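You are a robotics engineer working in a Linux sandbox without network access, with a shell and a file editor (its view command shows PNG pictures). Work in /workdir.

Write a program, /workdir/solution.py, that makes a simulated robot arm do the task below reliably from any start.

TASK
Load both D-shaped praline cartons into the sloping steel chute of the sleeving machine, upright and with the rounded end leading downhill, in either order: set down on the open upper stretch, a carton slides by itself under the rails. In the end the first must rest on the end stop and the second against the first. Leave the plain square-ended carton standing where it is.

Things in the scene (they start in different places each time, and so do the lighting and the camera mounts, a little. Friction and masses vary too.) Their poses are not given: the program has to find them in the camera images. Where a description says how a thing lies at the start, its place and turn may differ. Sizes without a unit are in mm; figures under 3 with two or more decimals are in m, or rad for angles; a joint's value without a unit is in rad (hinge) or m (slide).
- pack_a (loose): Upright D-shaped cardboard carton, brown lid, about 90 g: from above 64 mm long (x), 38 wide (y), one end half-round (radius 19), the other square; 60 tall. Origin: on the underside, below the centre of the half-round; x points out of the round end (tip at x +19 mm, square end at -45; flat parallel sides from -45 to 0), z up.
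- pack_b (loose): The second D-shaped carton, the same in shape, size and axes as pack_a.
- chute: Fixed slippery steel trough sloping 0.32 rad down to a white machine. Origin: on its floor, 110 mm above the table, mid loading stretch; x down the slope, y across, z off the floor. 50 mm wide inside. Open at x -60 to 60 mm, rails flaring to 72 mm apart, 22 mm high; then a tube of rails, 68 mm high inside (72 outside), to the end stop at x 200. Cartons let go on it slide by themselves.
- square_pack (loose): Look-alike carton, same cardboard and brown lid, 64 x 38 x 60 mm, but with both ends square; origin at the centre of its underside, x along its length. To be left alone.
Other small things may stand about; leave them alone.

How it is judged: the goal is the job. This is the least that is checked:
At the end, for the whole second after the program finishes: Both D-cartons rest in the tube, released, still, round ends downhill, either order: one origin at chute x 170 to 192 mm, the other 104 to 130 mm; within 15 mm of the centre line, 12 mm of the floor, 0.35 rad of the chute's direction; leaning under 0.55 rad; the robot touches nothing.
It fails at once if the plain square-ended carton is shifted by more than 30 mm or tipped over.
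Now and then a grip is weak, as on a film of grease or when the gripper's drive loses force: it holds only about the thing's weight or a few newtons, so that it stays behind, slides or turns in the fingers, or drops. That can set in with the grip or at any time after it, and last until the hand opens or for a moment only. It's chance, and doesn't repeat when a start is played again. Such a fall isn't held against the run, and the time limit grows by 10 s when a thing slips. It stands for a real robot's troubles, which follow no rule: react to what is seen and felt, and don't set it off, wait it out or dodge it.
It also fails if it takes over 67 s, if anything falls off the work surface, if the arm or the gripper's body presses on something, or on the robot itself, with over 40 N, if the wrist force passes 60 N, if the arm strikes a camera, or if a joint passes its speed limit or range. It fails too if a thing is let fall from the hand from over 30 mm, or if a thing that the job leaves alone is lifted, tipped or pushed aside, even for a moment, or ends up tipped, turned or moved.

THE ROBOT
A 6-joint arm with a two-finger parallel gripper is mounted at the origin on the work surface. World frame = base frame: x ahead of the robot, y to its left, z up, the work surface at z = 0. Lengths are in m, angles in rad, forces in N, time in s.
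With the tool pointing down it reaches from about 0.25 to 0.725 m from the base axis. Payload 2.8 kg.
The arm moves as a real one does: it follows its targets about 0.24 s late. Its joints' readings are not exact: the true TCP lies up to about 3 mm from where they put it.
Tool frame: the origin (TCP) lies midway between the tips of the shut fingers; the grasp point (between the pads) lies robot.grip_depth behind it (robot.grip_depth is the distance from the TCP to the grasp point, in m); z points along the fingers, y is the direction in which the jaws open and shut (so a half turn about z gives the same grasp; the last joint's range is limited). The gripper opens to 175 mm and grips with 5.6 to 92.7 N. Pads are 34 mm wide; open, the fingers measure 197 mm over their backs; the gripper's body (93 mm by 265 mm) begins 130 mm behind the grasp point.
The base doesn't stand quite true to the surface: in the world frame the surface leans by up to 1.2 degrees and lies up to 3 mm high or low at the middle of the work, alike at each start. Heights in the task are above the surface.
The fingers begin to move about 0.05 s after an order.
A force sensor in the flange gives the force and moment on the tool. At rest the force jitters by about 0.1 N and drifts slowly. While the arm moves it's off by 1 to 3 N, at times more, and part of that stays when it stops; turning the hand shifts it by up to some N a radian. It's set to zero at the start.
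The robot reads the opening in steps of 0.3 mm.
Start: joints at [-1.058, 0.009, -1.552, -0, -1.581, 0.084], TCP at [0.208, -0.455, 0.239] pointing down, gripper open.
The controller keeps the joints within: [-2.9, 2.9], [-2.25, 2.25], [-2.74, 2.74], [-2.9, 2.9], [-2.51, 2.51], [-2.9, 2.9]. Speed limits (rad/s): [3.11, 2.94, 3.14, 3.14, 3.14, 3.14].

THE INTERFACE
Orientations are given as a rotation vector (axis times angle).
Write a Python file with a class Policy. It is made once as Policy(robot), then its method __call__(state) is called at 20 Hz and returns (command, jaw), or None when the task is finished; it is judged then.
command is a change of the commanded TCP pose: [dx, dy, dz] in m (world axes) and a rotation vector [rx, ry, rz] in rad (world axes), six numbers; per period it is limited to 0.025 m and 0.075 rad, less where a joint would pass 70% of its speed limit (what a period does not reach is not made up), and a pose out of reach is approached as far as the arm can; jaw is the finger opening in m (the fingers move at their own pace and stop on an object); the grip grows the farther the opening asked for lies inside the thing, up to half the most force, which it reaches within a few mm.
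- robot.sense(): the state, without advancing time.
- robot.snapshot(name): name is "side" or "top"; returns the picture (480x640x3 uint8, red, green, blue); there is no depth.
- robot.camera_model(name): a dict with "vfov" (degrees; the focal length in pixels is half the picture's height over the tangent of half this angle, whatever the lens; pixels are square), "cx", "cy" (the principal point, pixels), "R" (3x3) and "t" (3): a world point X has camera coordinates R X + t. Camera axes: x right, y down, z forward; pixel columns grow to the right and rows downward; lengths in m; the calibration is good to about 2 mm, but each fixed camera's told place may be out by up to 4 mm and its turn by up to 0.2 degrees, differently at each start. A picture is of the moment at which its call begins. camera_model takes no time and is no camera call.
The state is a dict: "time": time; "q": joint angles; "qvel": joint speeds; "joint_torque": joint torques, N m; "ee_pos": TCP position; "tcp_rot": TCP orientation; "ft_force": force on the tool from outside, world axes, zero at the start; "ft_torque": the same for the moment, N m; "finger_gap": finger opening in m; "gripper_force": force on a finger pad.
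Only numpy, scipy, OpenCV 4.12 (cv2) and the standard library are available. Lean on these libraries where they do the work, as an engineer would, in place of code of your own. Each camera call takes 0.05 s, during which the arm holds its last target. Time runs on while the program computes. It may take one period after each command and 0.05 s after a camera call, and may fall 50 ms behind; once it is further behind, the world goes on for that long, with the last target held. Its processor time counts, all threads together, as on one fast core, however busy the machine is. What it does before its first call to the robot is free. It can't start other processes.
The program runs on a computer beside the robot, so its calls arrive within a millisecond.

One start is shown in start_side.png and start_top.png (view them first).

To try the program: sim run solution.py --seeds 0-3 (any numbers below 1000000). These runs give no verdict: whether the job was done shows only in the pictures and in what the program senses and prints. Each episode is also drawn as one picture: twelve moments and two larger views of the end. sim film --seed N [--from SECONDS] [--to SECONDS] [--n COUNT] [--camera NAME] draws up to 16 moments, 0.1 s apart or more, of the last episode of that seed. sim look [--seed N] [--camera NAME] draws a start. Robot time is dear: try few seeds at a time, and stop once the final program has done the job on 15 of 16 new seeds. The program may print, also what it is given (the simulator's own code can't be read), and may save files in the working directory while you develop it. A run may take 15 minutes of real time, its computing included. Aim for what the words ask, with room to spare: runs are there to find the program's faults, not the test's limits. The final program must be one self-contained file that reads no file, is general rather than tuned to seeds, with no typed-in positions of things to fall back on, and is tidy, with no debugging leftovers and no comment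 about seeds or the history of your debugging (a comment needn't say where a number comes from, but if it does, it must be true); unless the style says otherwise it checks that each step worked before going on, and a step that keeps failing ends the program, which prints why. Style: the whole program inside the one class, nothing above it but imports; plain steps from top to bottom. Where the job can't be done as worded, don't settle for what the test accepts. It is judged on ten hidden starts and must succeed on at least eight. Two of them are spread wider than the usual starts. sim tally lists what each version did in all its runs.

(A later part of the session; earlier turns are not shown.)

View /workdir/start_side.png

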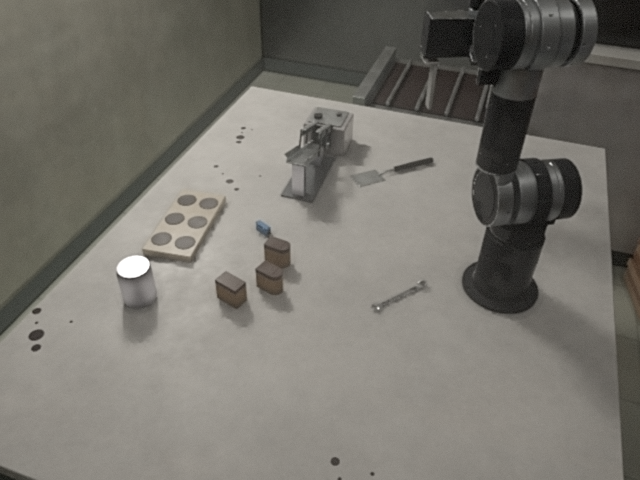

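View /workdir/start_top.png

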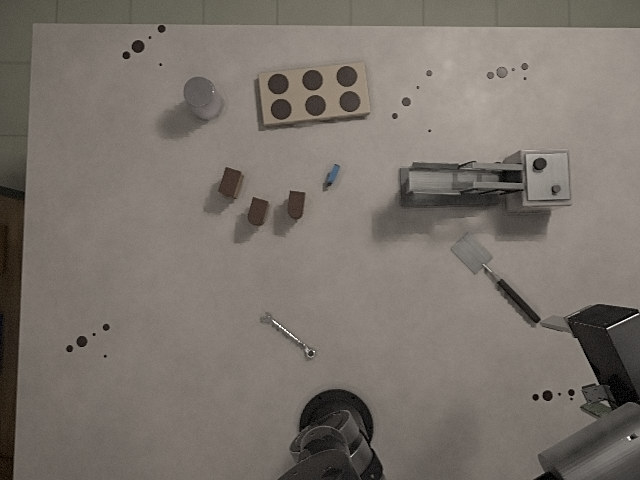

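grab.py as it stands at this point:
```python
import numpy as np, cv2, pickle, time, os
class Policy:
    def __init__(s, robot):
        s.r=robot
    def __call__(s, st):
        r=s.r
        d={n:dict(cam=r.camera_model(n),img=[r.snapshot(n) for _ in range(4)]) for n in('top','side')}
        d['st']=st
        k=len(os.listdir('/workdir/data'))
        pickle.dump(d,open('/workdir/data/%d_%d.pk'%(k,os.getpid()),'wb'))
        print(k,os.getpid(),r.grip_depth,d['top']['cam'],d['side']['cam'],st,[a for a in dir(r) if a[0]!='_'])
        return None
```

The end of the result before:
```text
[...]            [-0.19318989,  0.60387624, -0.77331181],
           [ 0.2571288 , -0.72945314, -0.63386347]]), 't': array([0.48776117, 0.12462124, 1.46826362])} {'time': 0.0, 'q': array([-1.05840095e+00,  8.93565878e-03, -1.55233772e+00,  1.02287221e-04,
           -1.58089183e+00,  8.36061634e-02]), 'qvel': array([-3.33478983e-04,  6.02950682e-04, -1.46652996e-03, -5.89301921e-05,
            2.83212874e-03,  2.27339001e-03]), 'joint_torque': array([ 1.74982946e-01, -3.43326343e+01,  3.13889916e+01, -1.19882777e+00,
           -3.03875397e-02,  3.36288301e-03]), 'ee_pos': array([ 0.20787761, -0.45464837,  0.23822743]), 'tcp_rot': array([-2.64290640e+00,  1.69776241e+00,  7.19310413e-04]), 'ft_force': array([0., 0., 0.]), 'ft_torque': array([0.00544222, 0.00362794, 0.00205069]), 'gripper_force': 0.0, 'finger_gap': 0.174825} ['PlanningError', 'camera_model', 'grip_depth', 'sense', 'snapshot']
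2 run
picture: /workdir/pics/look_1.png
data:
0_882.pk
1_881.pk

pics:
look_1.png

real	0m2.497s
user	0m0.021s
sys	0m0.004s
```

```bash
cd /workdir; rm data/*; sed -i 's/print(k,.*/print(os.getpid())/' grab.py; sim run grab.py --seeds 0-15 | grep -A0 -E '^seed|^    [0-9]' | paste - - | tee map.txt; ls data pics; python3 - <<'E'
import glob,re,os,pickle,cv2,numpy as np
for l in open('map.txt'):
    s=int(re.search(r'seed (\d+)',l).group(1)); p=l.split()[-1]
    os.rename(glob.glob('data/*_%s.pk'%p)[0],'data/s%d.pk'%s)
for n in('top','side'):
  for b in range(2):
    ims=[pickle.load(open('data/s%d.pk'%s,'rb'))[n]['img'][0][...,::-1] for s in range(b*8,b*8+9) if s<16]
    ims+= [ims[0]*0]*(9-len(ims))
    cv2.imwrite('m_%s%d.png'%(n,b),np.vstack([np.hstack(ims[i*3:i*3+3]) for i in range(3)]))
E
```

View /workdir/m_top0.png

View /workdir/m_side0.png

View /workdir/m_top1.png

```text
seed 0: ran (1.7 s)	--
    1699	seed 1: ran (1.7 s)
--	    1701
seed 2: ran (1.7 s)	--
    1702	seed 3: ran (1.7 s)
--	    1700
seed 4: ran (1.7 s)	--
    1886	seed 5: ran (1.7 s)
--	    1887
seed 6: ran (1.7 s)	--
    2659	seed 7: ran (1.7 s)
--	    2841
seed 8: ran (1.7 s)	--
    3331	seed 9: ran (1.7 s)
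--	    3342
seed 10: ran (1.7 s)	--
    4208	seed 11: ran (1.7 s)
--	    4372
seed 12: ran (1.7 s)	--
    4809	seed 13: ran (1.7 s)
--	    4818
seed 14: ran (1.7 s)	--
    5622	seed 15: ran (1.7 s)
--	    5830
data:
0_1699.pk
10_4208.pk
11_4372.pk
12_4809.pk
13_4818.pk
14_5622.pk
15_5830.pk
1_1701.pk
2_1702.pk
3_1700.pk
4_1887.pk
5_1886.pk
6_2659.pk
7_2841.pk
8_3331.pk
9_3342.pk

pics:
look_1.png
Traceback (most recent call last):
  File "<stdin>", line 4, in <module>
IndexError: list index out of range
```

```text
The path /workdir/m_top0.png does not exist. Please provide a valid path.
```

```text
The path /workdir/m_side0.png does not exist. Please provide a valid path.
```

```text
The path /workdir/m_top1.png does not exist. Please provide a valid path.
```

```bash
cd /workdir; python3 - <<'E'
import glob,re,os,pickle,cv2,numpy as np
for s,p in re.findall(r'seed (\d+): ran \(1.7 s\)\s+--\s+(\d+)',open('map.txt').read()):
    os.rename(glob.glob('data/*_%s.pk'%p)[0],'data/s%s.pk'%s)
for n in('top','side'):
  for b in range(2):
    ims=[pickle.load(open('data/s%d.pk'%s,'rb'))[n]['img'][0][...,::-1] for s in range(b*8,b*8+9) if s<16]
    ims+= [ims[0]*0]*(9-len(ims))
    cv2.imwrite('m_%s%d.png'%(n,b),np.vstack([np.hstack(ims[i*3:i*3+3]) for i in range(3)]))
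E
```

View /workdir/m_top0.png

View /workdir/m_side0.png

View /workdir/m_top1.png

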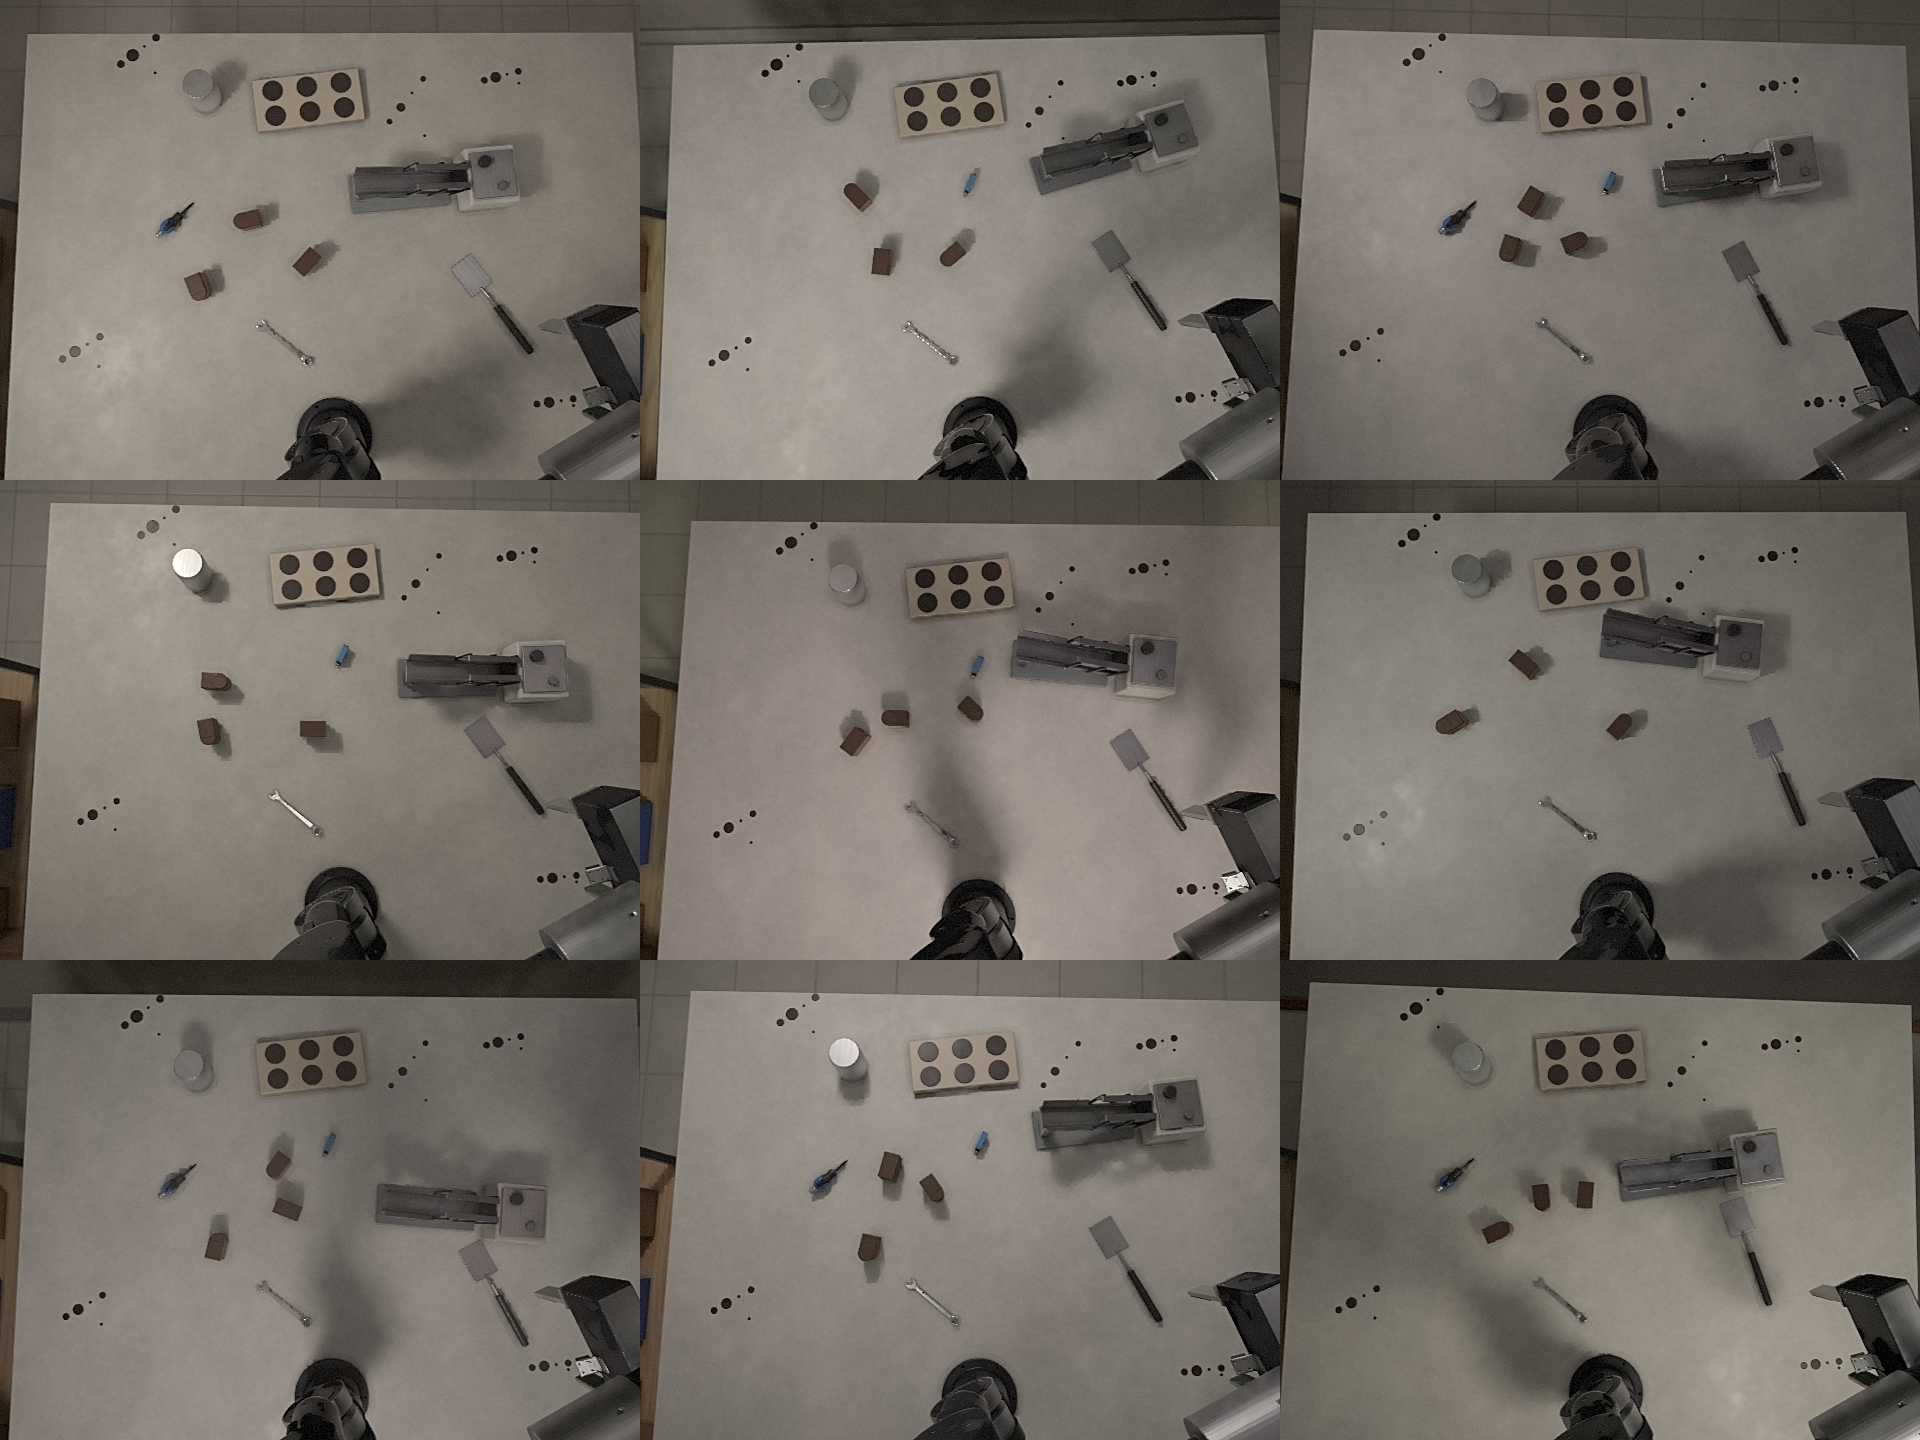

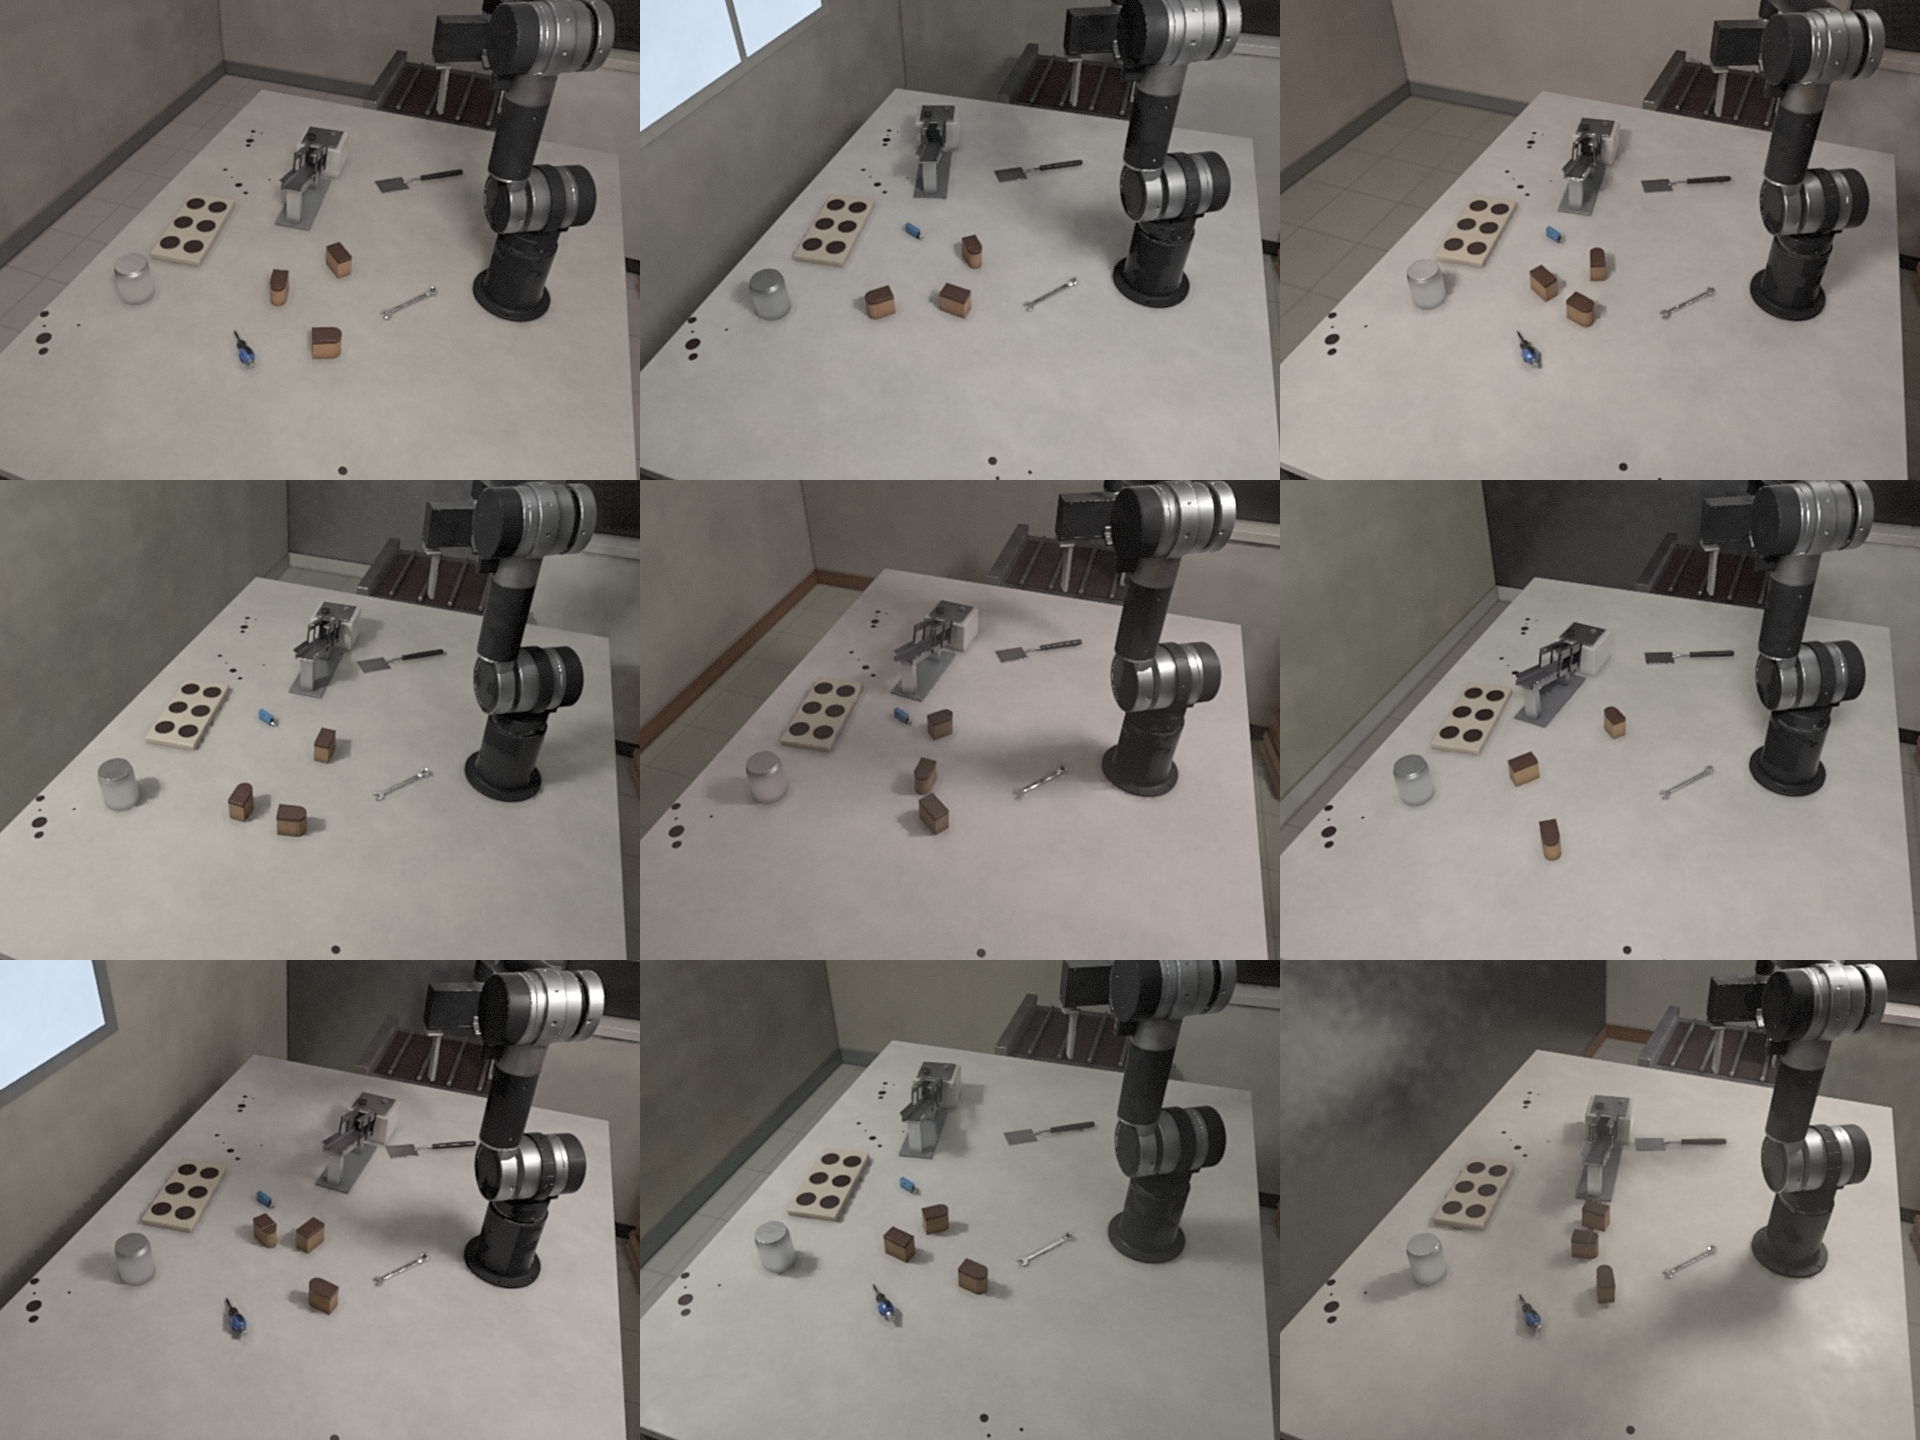

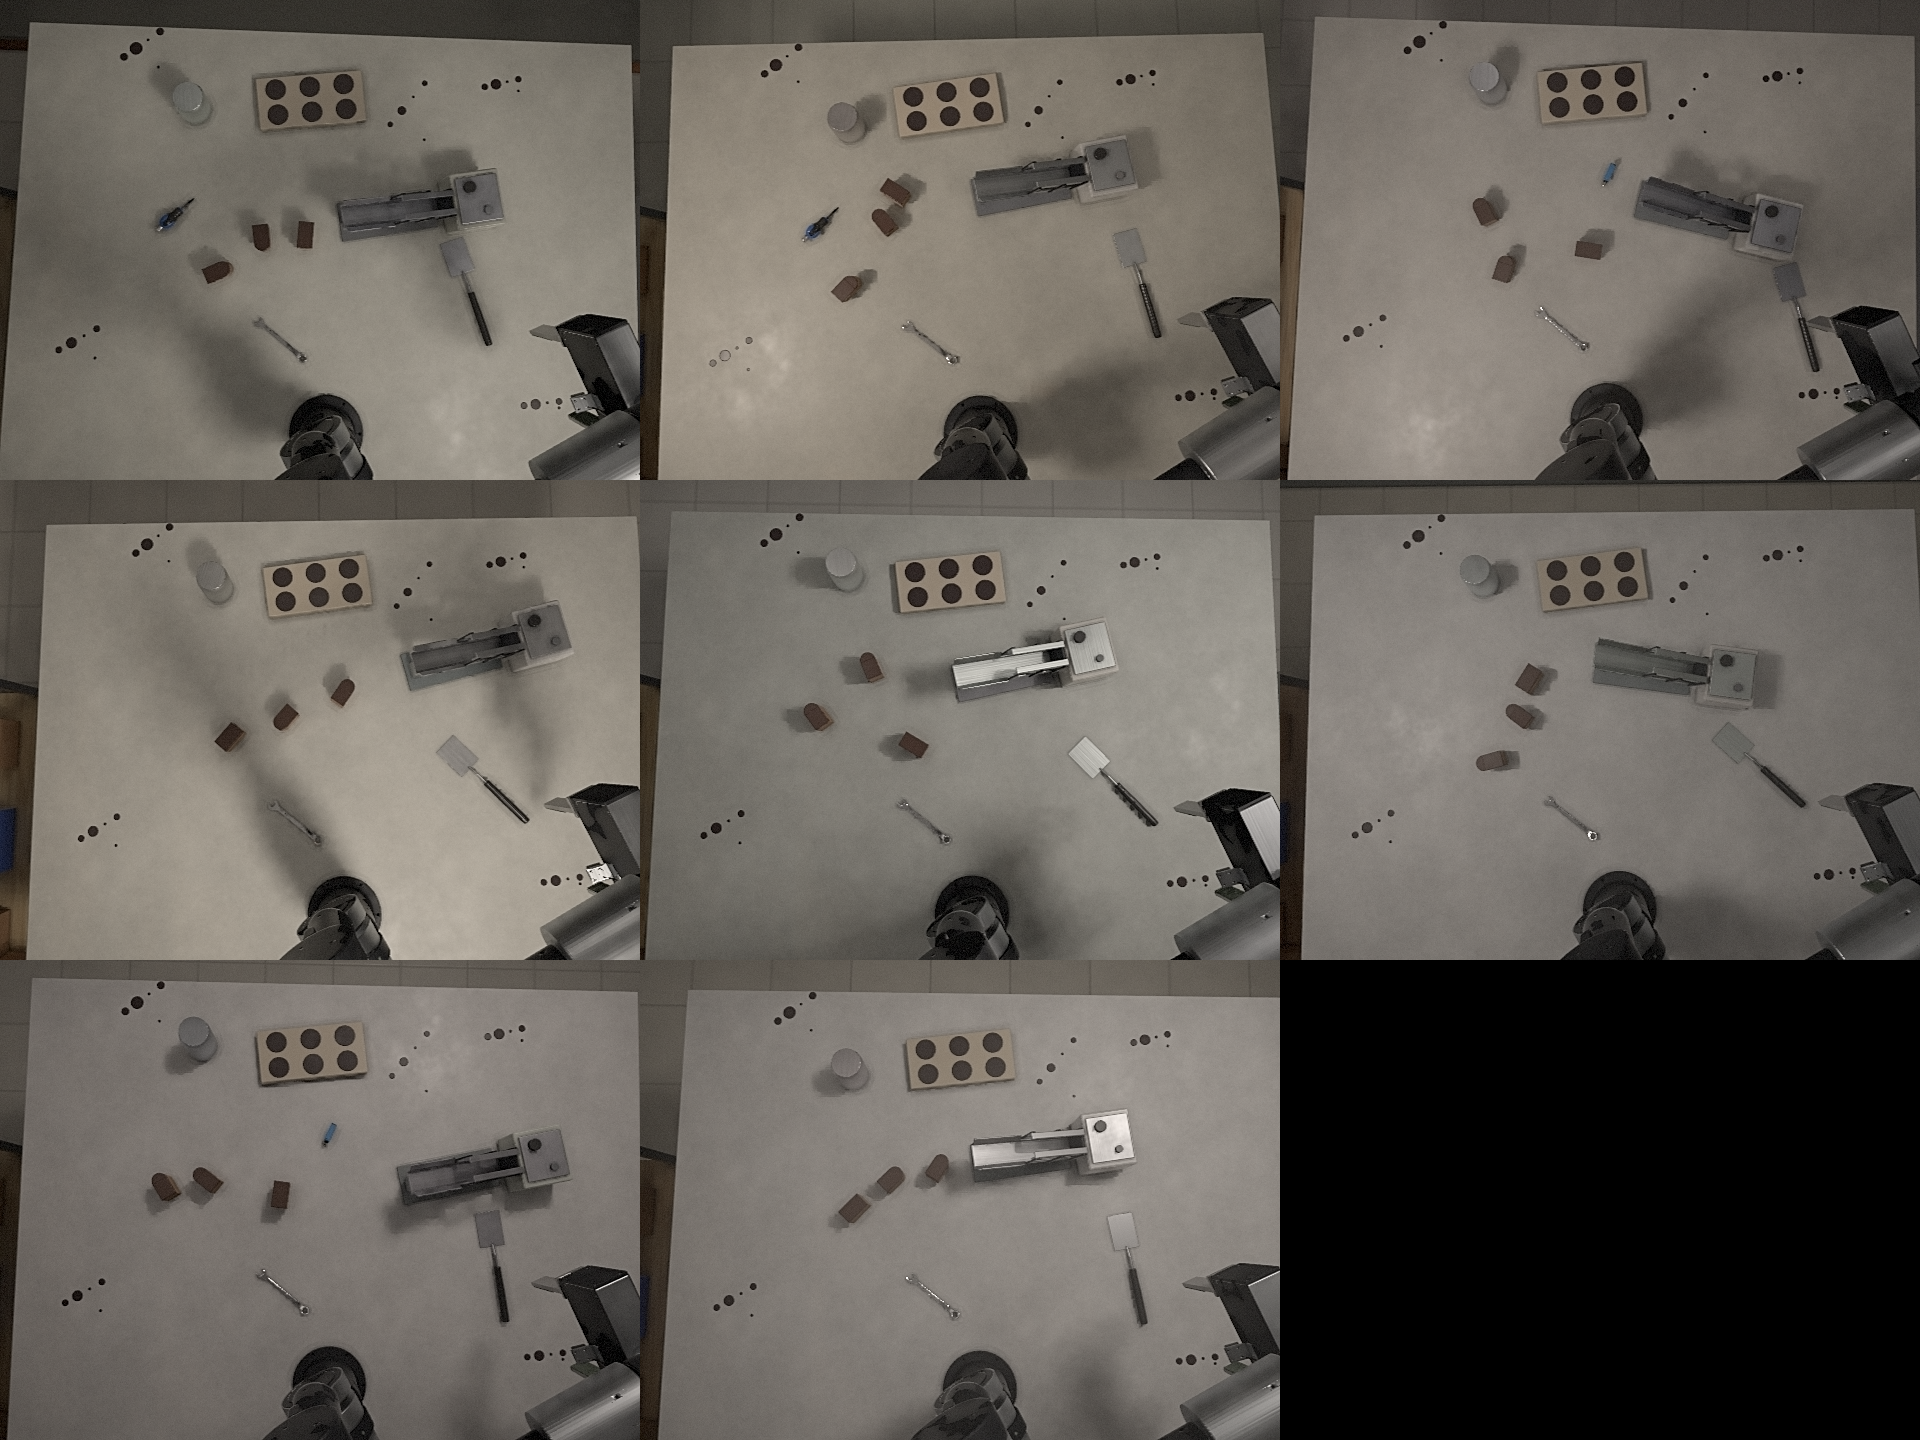

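```bash
cd /workdir; cat > lib.py <<'E'
import pickle,cv2,numpy as np
def load(s):
    d=pickle.load(open('/workdir/data/s%d.pk'%s,'rb'))
    return {n:(np.mean(d[n]['img'],0).astype(np.float32),d[n]['cam']) for n in('top','side')}
def crop(im,c,w,h,k):
    M=np.float32([[k,0,-k*(c[0]-w/2)],[0,k,-k*(c[1]-h/2)]])
    return np.clip(cv2.warpAffine(im,M,(w*k,h*k),flags=cv2.INTER_CUBIC)*1.4,0,255).astype(np.uint8)[...,::-1].copy()
def grid(ims,n):
    ims=ims+[ims[0]*0]*(-len(ims)%n)
    return np.vstack([np.hstack(ims[i:i+n]) for i in range(0,len(ims),n)])
E
python3 - <<'E'
from lib import *
cv2.imwrite('a.png',grid([crop(load(s)['top'][0],c,190,100,5) for s,c in[(0,(435,180)),(3,(483,190)),(12,(395,180)),(13,(395,190)),(5,(400,165)),(11,(488,165)),(14,(483,205)),(6,(462,248))]],2))
cv2.imwrite('b.png',grid([crop(load(s)['side'][0],c,110,120,6) for s,c in[(0,(312,175)),(3,(325,170)),(5,(283,190)),(4,(295,170)),(1,(295,150)),(6,(355,180))]],3))
d=pickle.load(open('data/s0.pk','rb'));print(np.std(d['top']['img'],0).mean())
E
```

View /workdir/a.png

View /workdir/b.png

```text
1.7031921001132964
```

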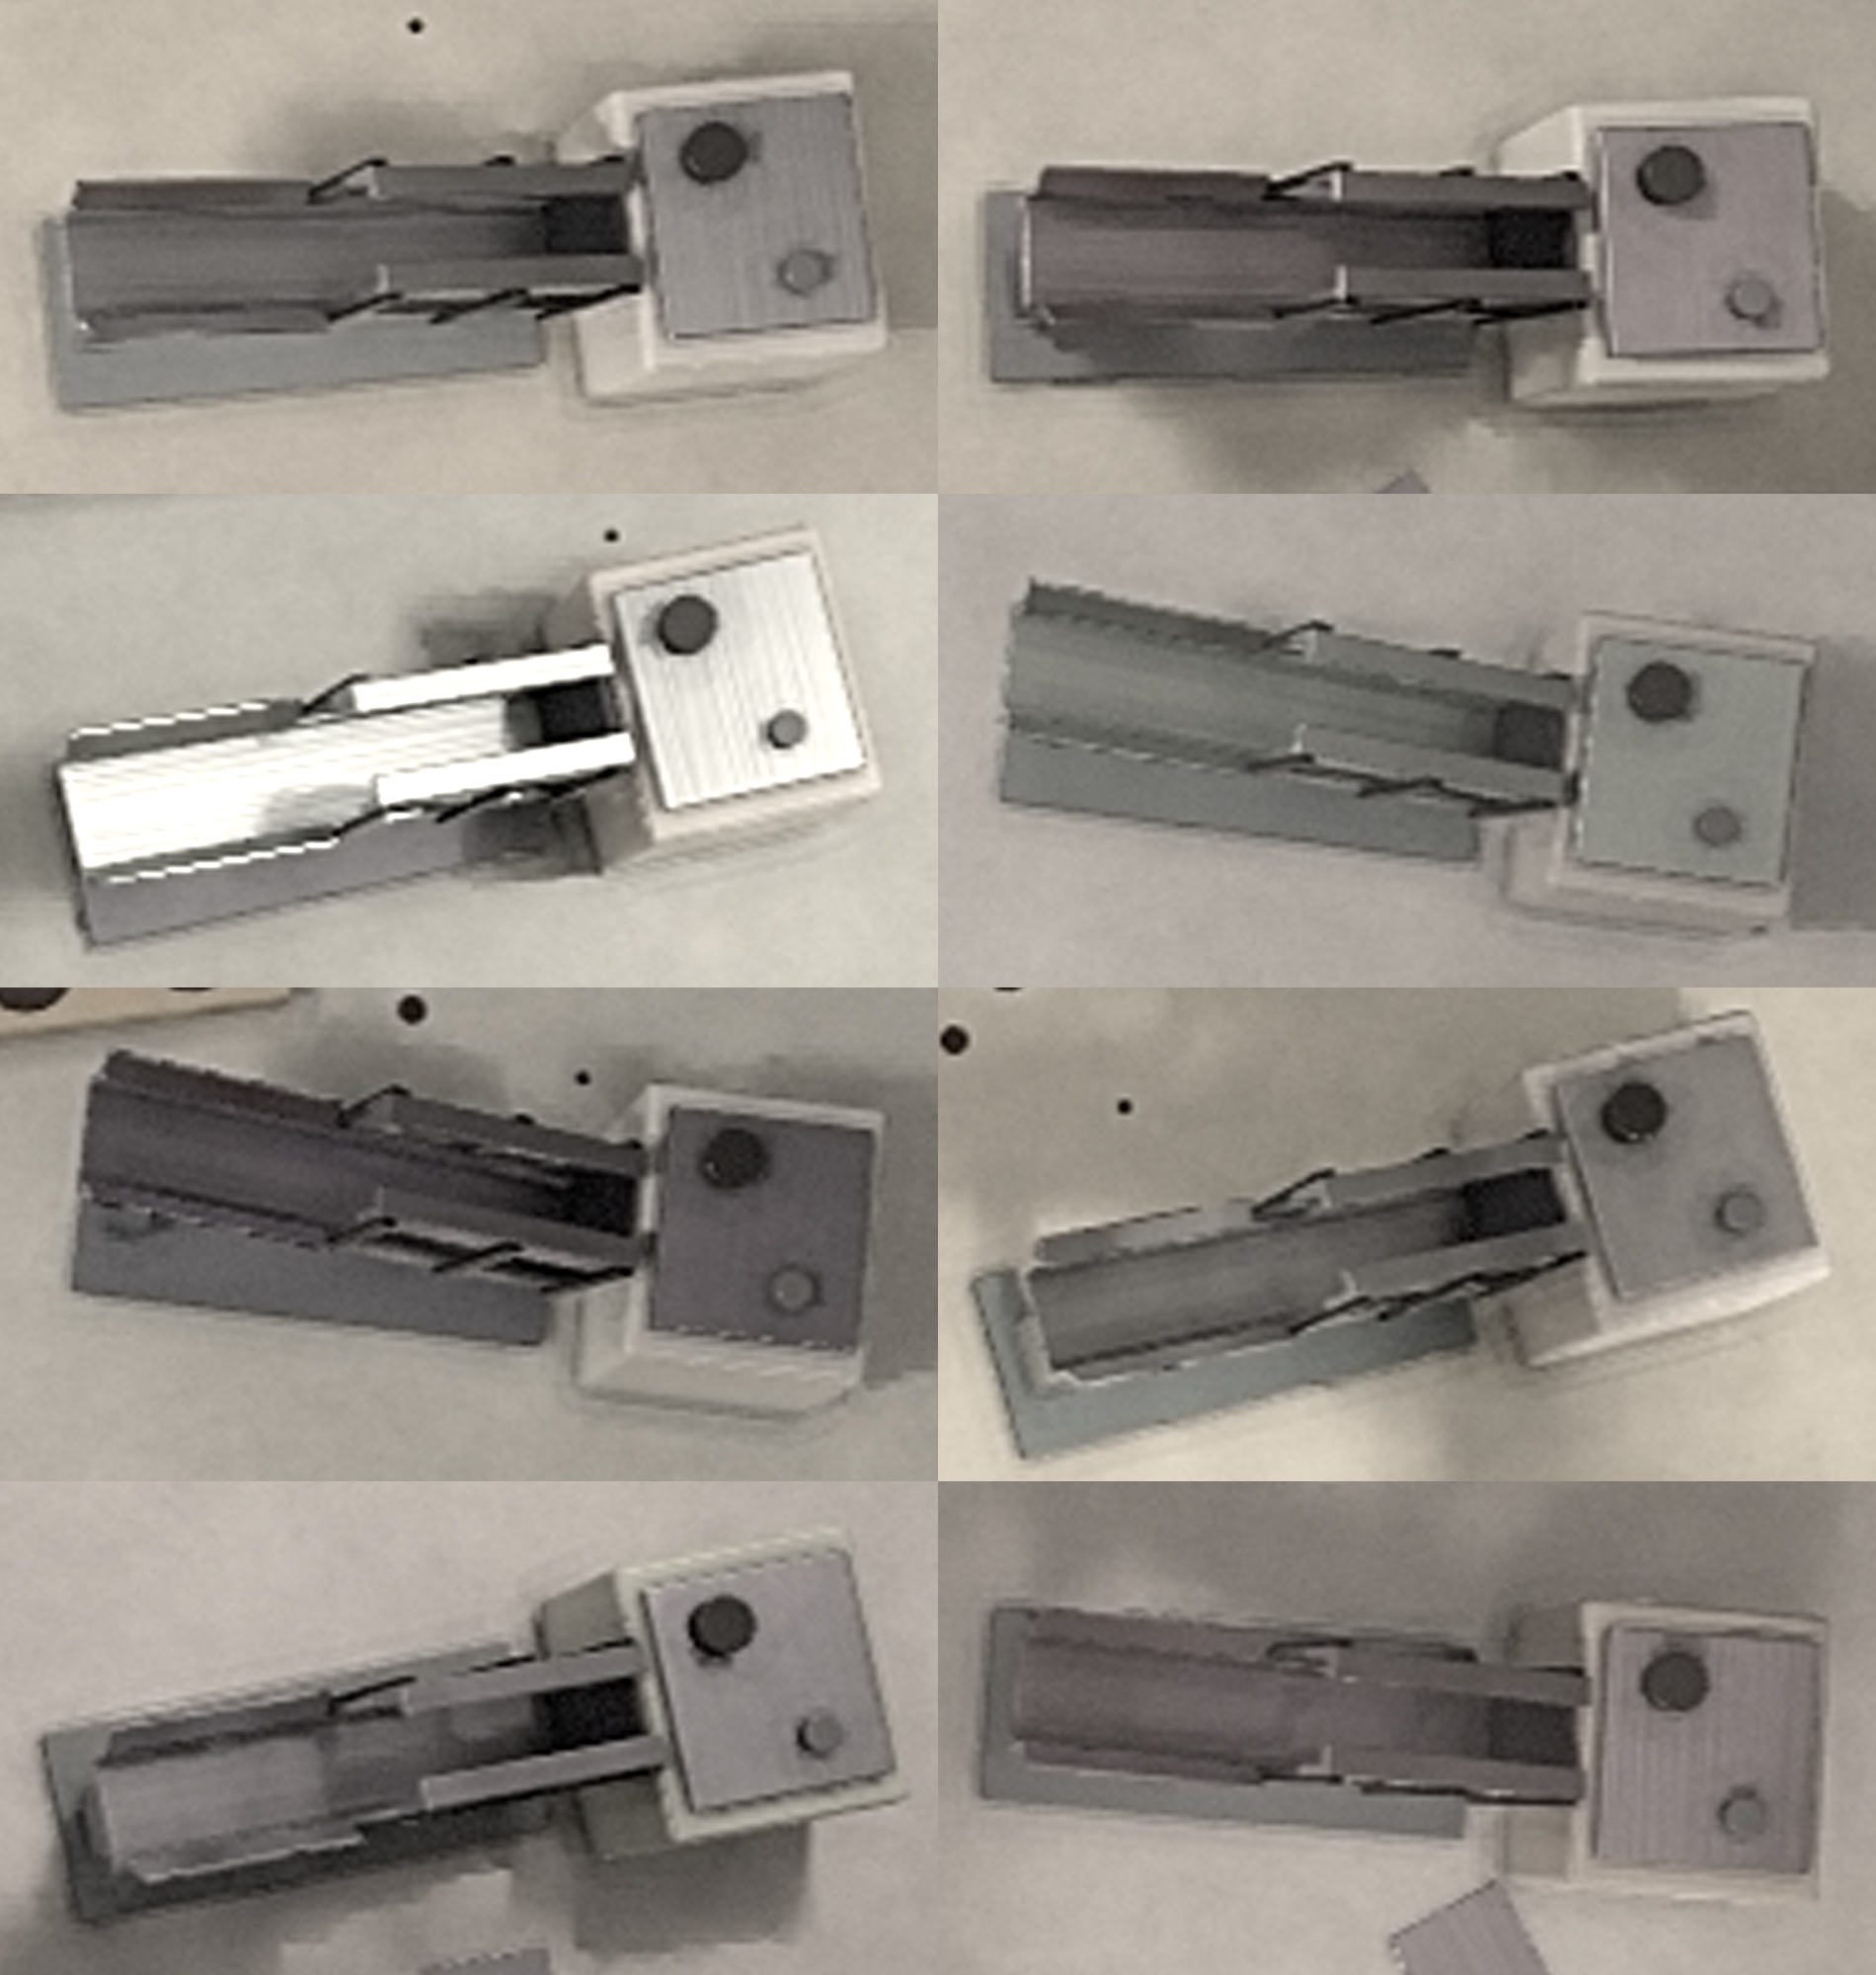

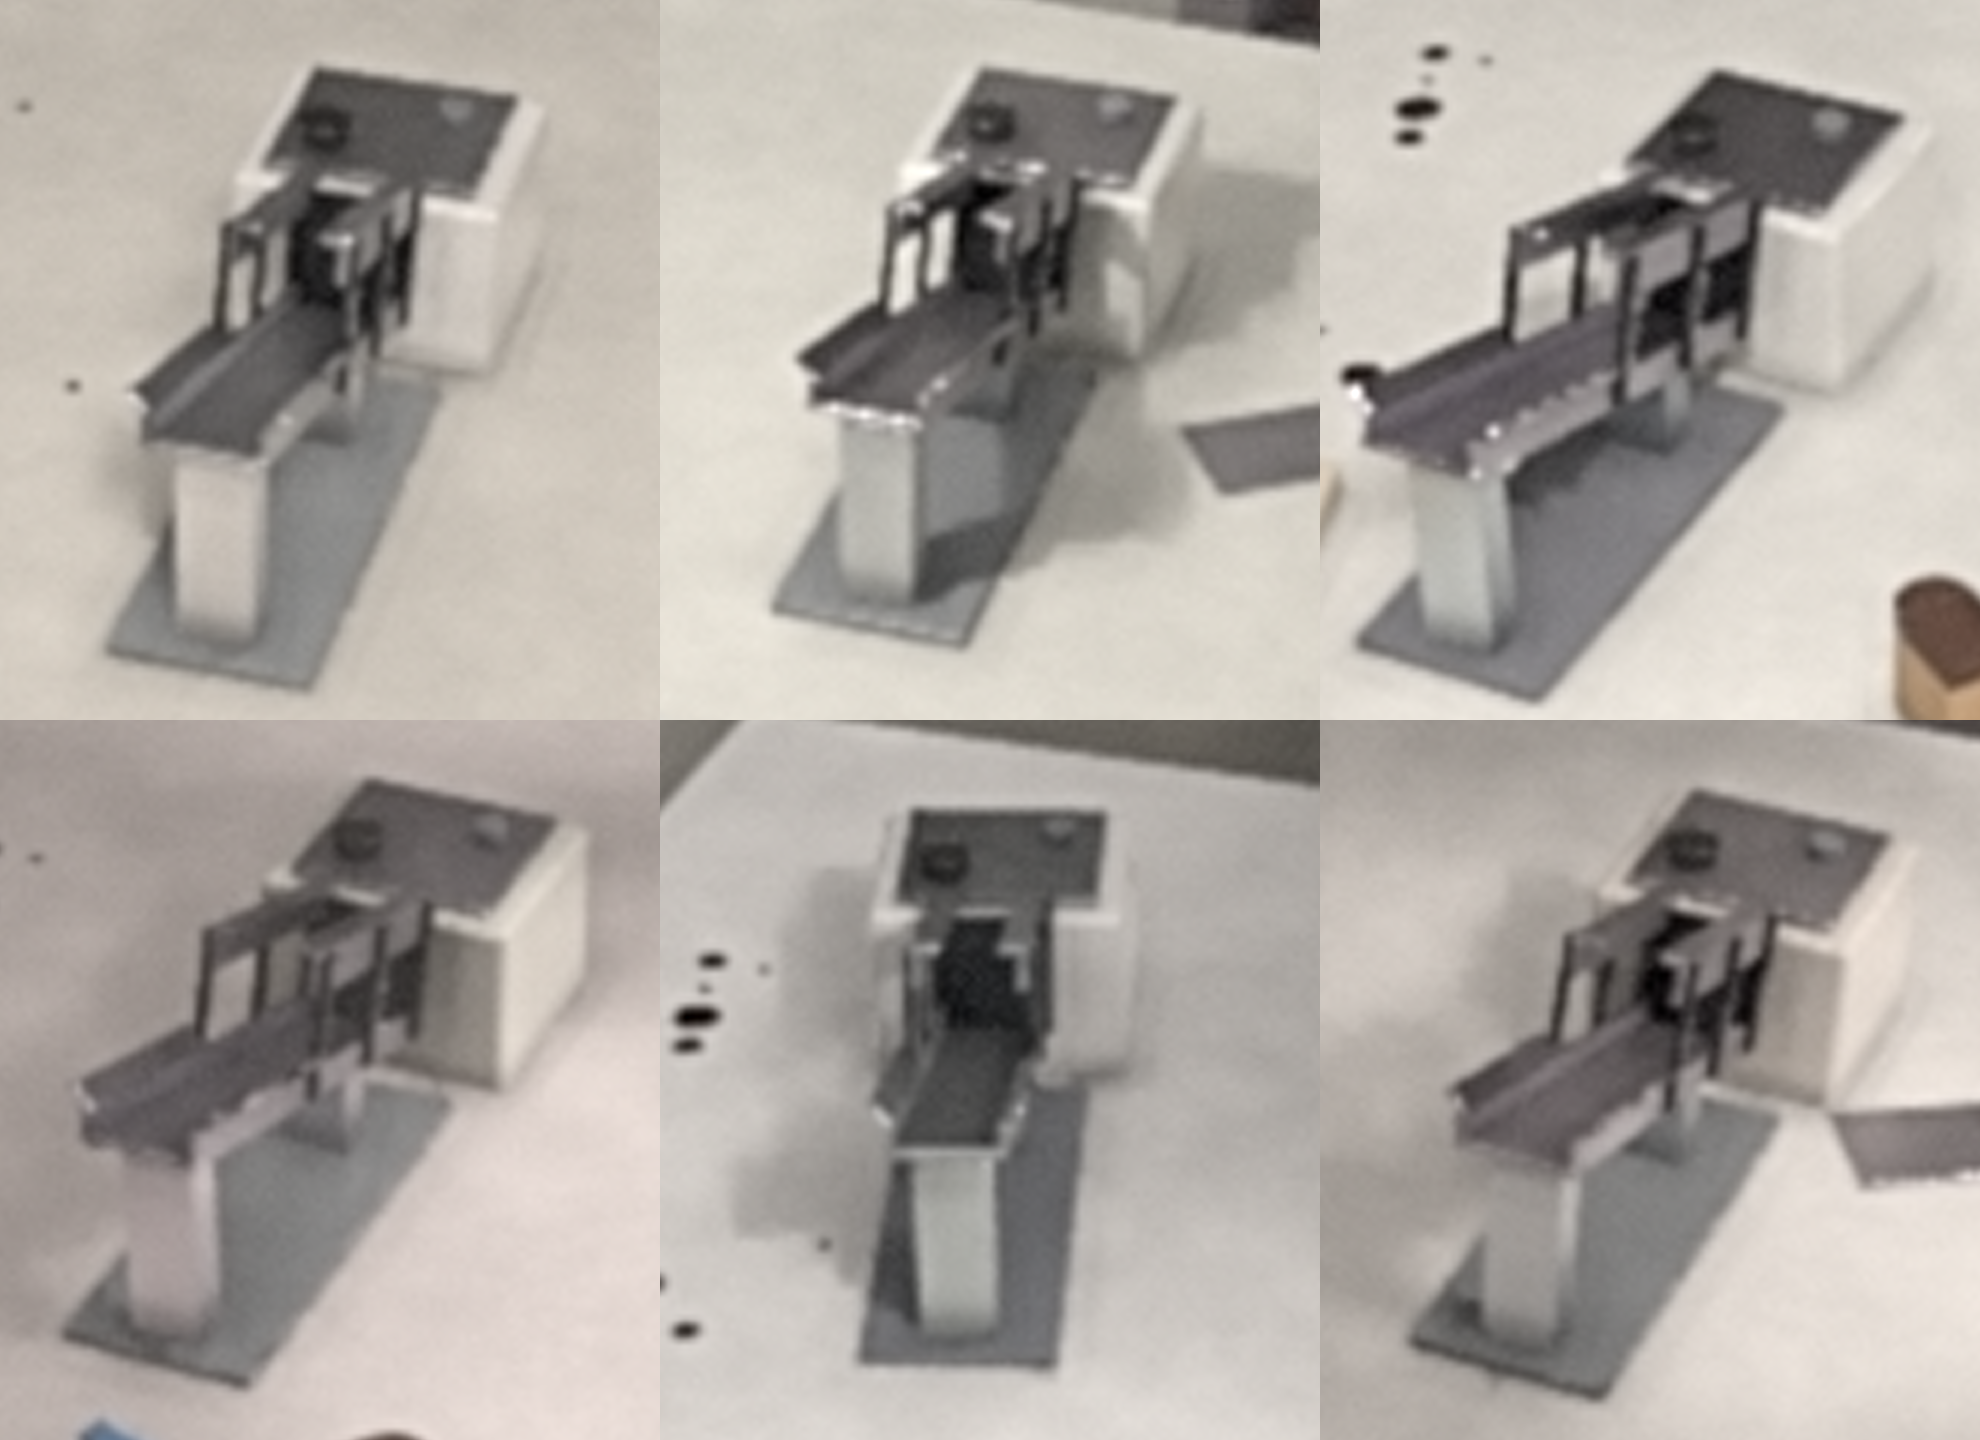

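```bash
cd /workdir; python3 - <<'E'
from lib import *
ims=[]
for s,ct,cs in[(9,(250,207),None),(13,(235,225),None),(15,(255,225),None),(4,(240,250),None),(8,(265,245),None),(6,(260,240),None)]:
    d=load(s); im,c=d['top']; f=240/np.tan(np.radians(c['vfov']/2))
    r=c['R'].T@np.array([(ct[0]-c['cx'])/f,(ct[1]-c['cy'])/f,1]);o=-c['R'].T@c['t'];X=o+r*(0.05-o[2])/r[2]
    ims.append(crop(im,ct,120,100,4))
    im,c=d['side']; f=240/np.tan(np.radians(c['vfov']/2));p=c['R']@X+c['t']
    ims.append(crop(im,(c['cx']+f*p[0]/p[2],c['cy']+f*p[1]/p[2]),120,100,4))
cv2.imwrite('a.png',grid(ims,4))
# stains
from scipy.optimize import least_squares
d=load(0)
def blobs(im):
    g=im.mean(2);bg=cv2.medianBlur(g.astype(np.uint8),31).astype(np.float32);w=np.clip(1-g/bg,0,1)
    n,l,st,c=cv2.connectedComponentsWithStats((w>.3).astype(np.uint8));o=[]
    for i in range(1,n):
        if 4<st[i,4]<200 and st[i,2]<18 and st[i,3]<18:o.append(c[i])
    return np.array(o)
def back(c,uv,z=0):
    f=240/np.tan(np.radians(c['vfov']/2));r=np.c_[(uv-[c['cx'],c['cy']])/f,np.ones(len(uv))]@c['R'];o=-c['R'].T@c['t'];return o+r*((z-o[2])/r[:,2:])
P={n:[back(load(s)[n][1],blobs(load(s)[n][0])) for s in range(16)] for n in('top','side')}
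np.set_printoptions(precision=1,suppress=True,linewidth=150)
print(-d['top'][1]['R'].T@d['top'][1]['t']*1e3,-d['side'][1]['R'].T@d['side'][1]['t']*1e3)
for p in P['top'][1]:
    o=[]
    for n in P:
        m=np.array([Q[np.argmin(np.linalg.norm(Q-p,axis=1))] for Q in P[n]]);m=m[np.linalg.norm(m-p,axis=1)<.025]
        o.append((len(m),np.median(m,0)[:2]*1e3,m.std(0)[:2]*1e3) if len(m)>7 else None)
    if o[0]:print(o)
E
```

View /workdir/a.png

```text
[ 390.9   63.8 1224.6] [ 108.9 1137.8 1020. ]
[(16, array([1013.7,  458.7]), array([3.6, 2.6])), (16, array([1010.6,  465.7]), array([4.2, 3.8]))]
[(15, array([990.5, 487.9]), array([3.6, 2.6])), (10, array([984.6, 494.7]), array([4.6, 3.3]))]
[(16, array([966.3, 518.1]), array([3.5, 2.7])), (16, array([962.6, 525.9]), array([3.9, 3.6]))]
[(16, array([942.2, 547.7]), array([3.6, 2.6])), (16, array([938.6, 555.6]), array([3.9, 3.6]))]
[(16, array([ 923.5, -492. ]), array([3.3, 3. ])), (15, array([ 923.2, -491.8]), array([5.3, 7.2]))]
[(16, array([ 907.1, -431.6]), array([3.3, 2.9])), (16, array([ 904.6, -428.5]), array([5.5, 8.4]))]
[(16, array([ 915.1, -461.8]), array([3.3, 2.9])), (12, array([ 911.8, -432.7]), array([ 4.8, 11.5]))]
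[(15, array([919.4, 458.3]), array([3.2, 2.6])), (9, array([914. , 464.7]), array([4.6, 2.9]))]
[(16, array([ 902.5, -240.6]), array([3.2, 2.6])), (16, array([ 902.1, -238.3]), array([4.5, 6.5]))]
[(16, array([ 898.9, -401.4]), array([3.2, 2.9])), (16, array([ 899. , -399.6]), array([4.9, 7.6]))]
[(16, array([ 891. , -491.7]), array([3.3, 3.1])), None]
[(16, array([ 864.2, -210.5]), array([3. , 2.5])), None]
[(16, array([ 826. , -180.4]), array([3.1, 2.5])), (15, array([ 824.7, -177.6]), array([4.3, 6. ]))]
[(16, array([ 787.9, -150.1]), array([3. , 2.5])), (15, array([ 786.6, -147.6]), array([4.2, 6.1]))]
[(14, array([ 750.3, -240.8]), array([3. , 2.6])), None]
[(10, array([481. , 840.4]), array([6.7, 4.5])), None]
[(11, array([267.3, 179.3]), array([3.4, 3.6])), (10, array([270.5, 173.8]), array([4.3, 7.1]))]
[(16, array([244.2, 578.4]), array([3.3, 2.5])), (16, array([241.6, 583.9]), array([2.4, 2.9]))]
[(8, array([ 211.5, -695.9]), array([9.3, 5.5])), None]
[(8, array([ 207.1, -697.6]), array([9.3, 4.8])), None]
[(16, array([226.3, 608. ]), array([3.2, 2.4])), None]
[(16, array([207.3, 637.9]), array([3.1, 2.9])), None]
[(16, array([190.4, 667.4]), array([3.2, 2.6])), None]
[(8, array([ 162.7, -719.1]), array([10.2, 10.2])), None]
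[(16, array([172.3, 578.3]), array([3.2, 2.6])), None]
[(15, array([ 108.5, -629.8]), array([7.4, 4.9])), None]
[(16, array([  84.5, -591.5]), array([2.5, 3.2])), None]
[(16, array([  76.8, -530.7]), array([2.6, 3.1])), None]
[(16, array([  80.3, -561.6]), array([2.6, 3. ])), None]
[(16, array([  72.6, -500.6]), array([2.6, 3. ])), None]
[(16, array([  68.4, -591.5]), array([2.5, 3.2])), None]
[(8, array([37.5, 18.6]), array([8.1, 7.9])), None]
[(9, array([-79.2, -12.5]), array([14.2,  7.7])), None]
```

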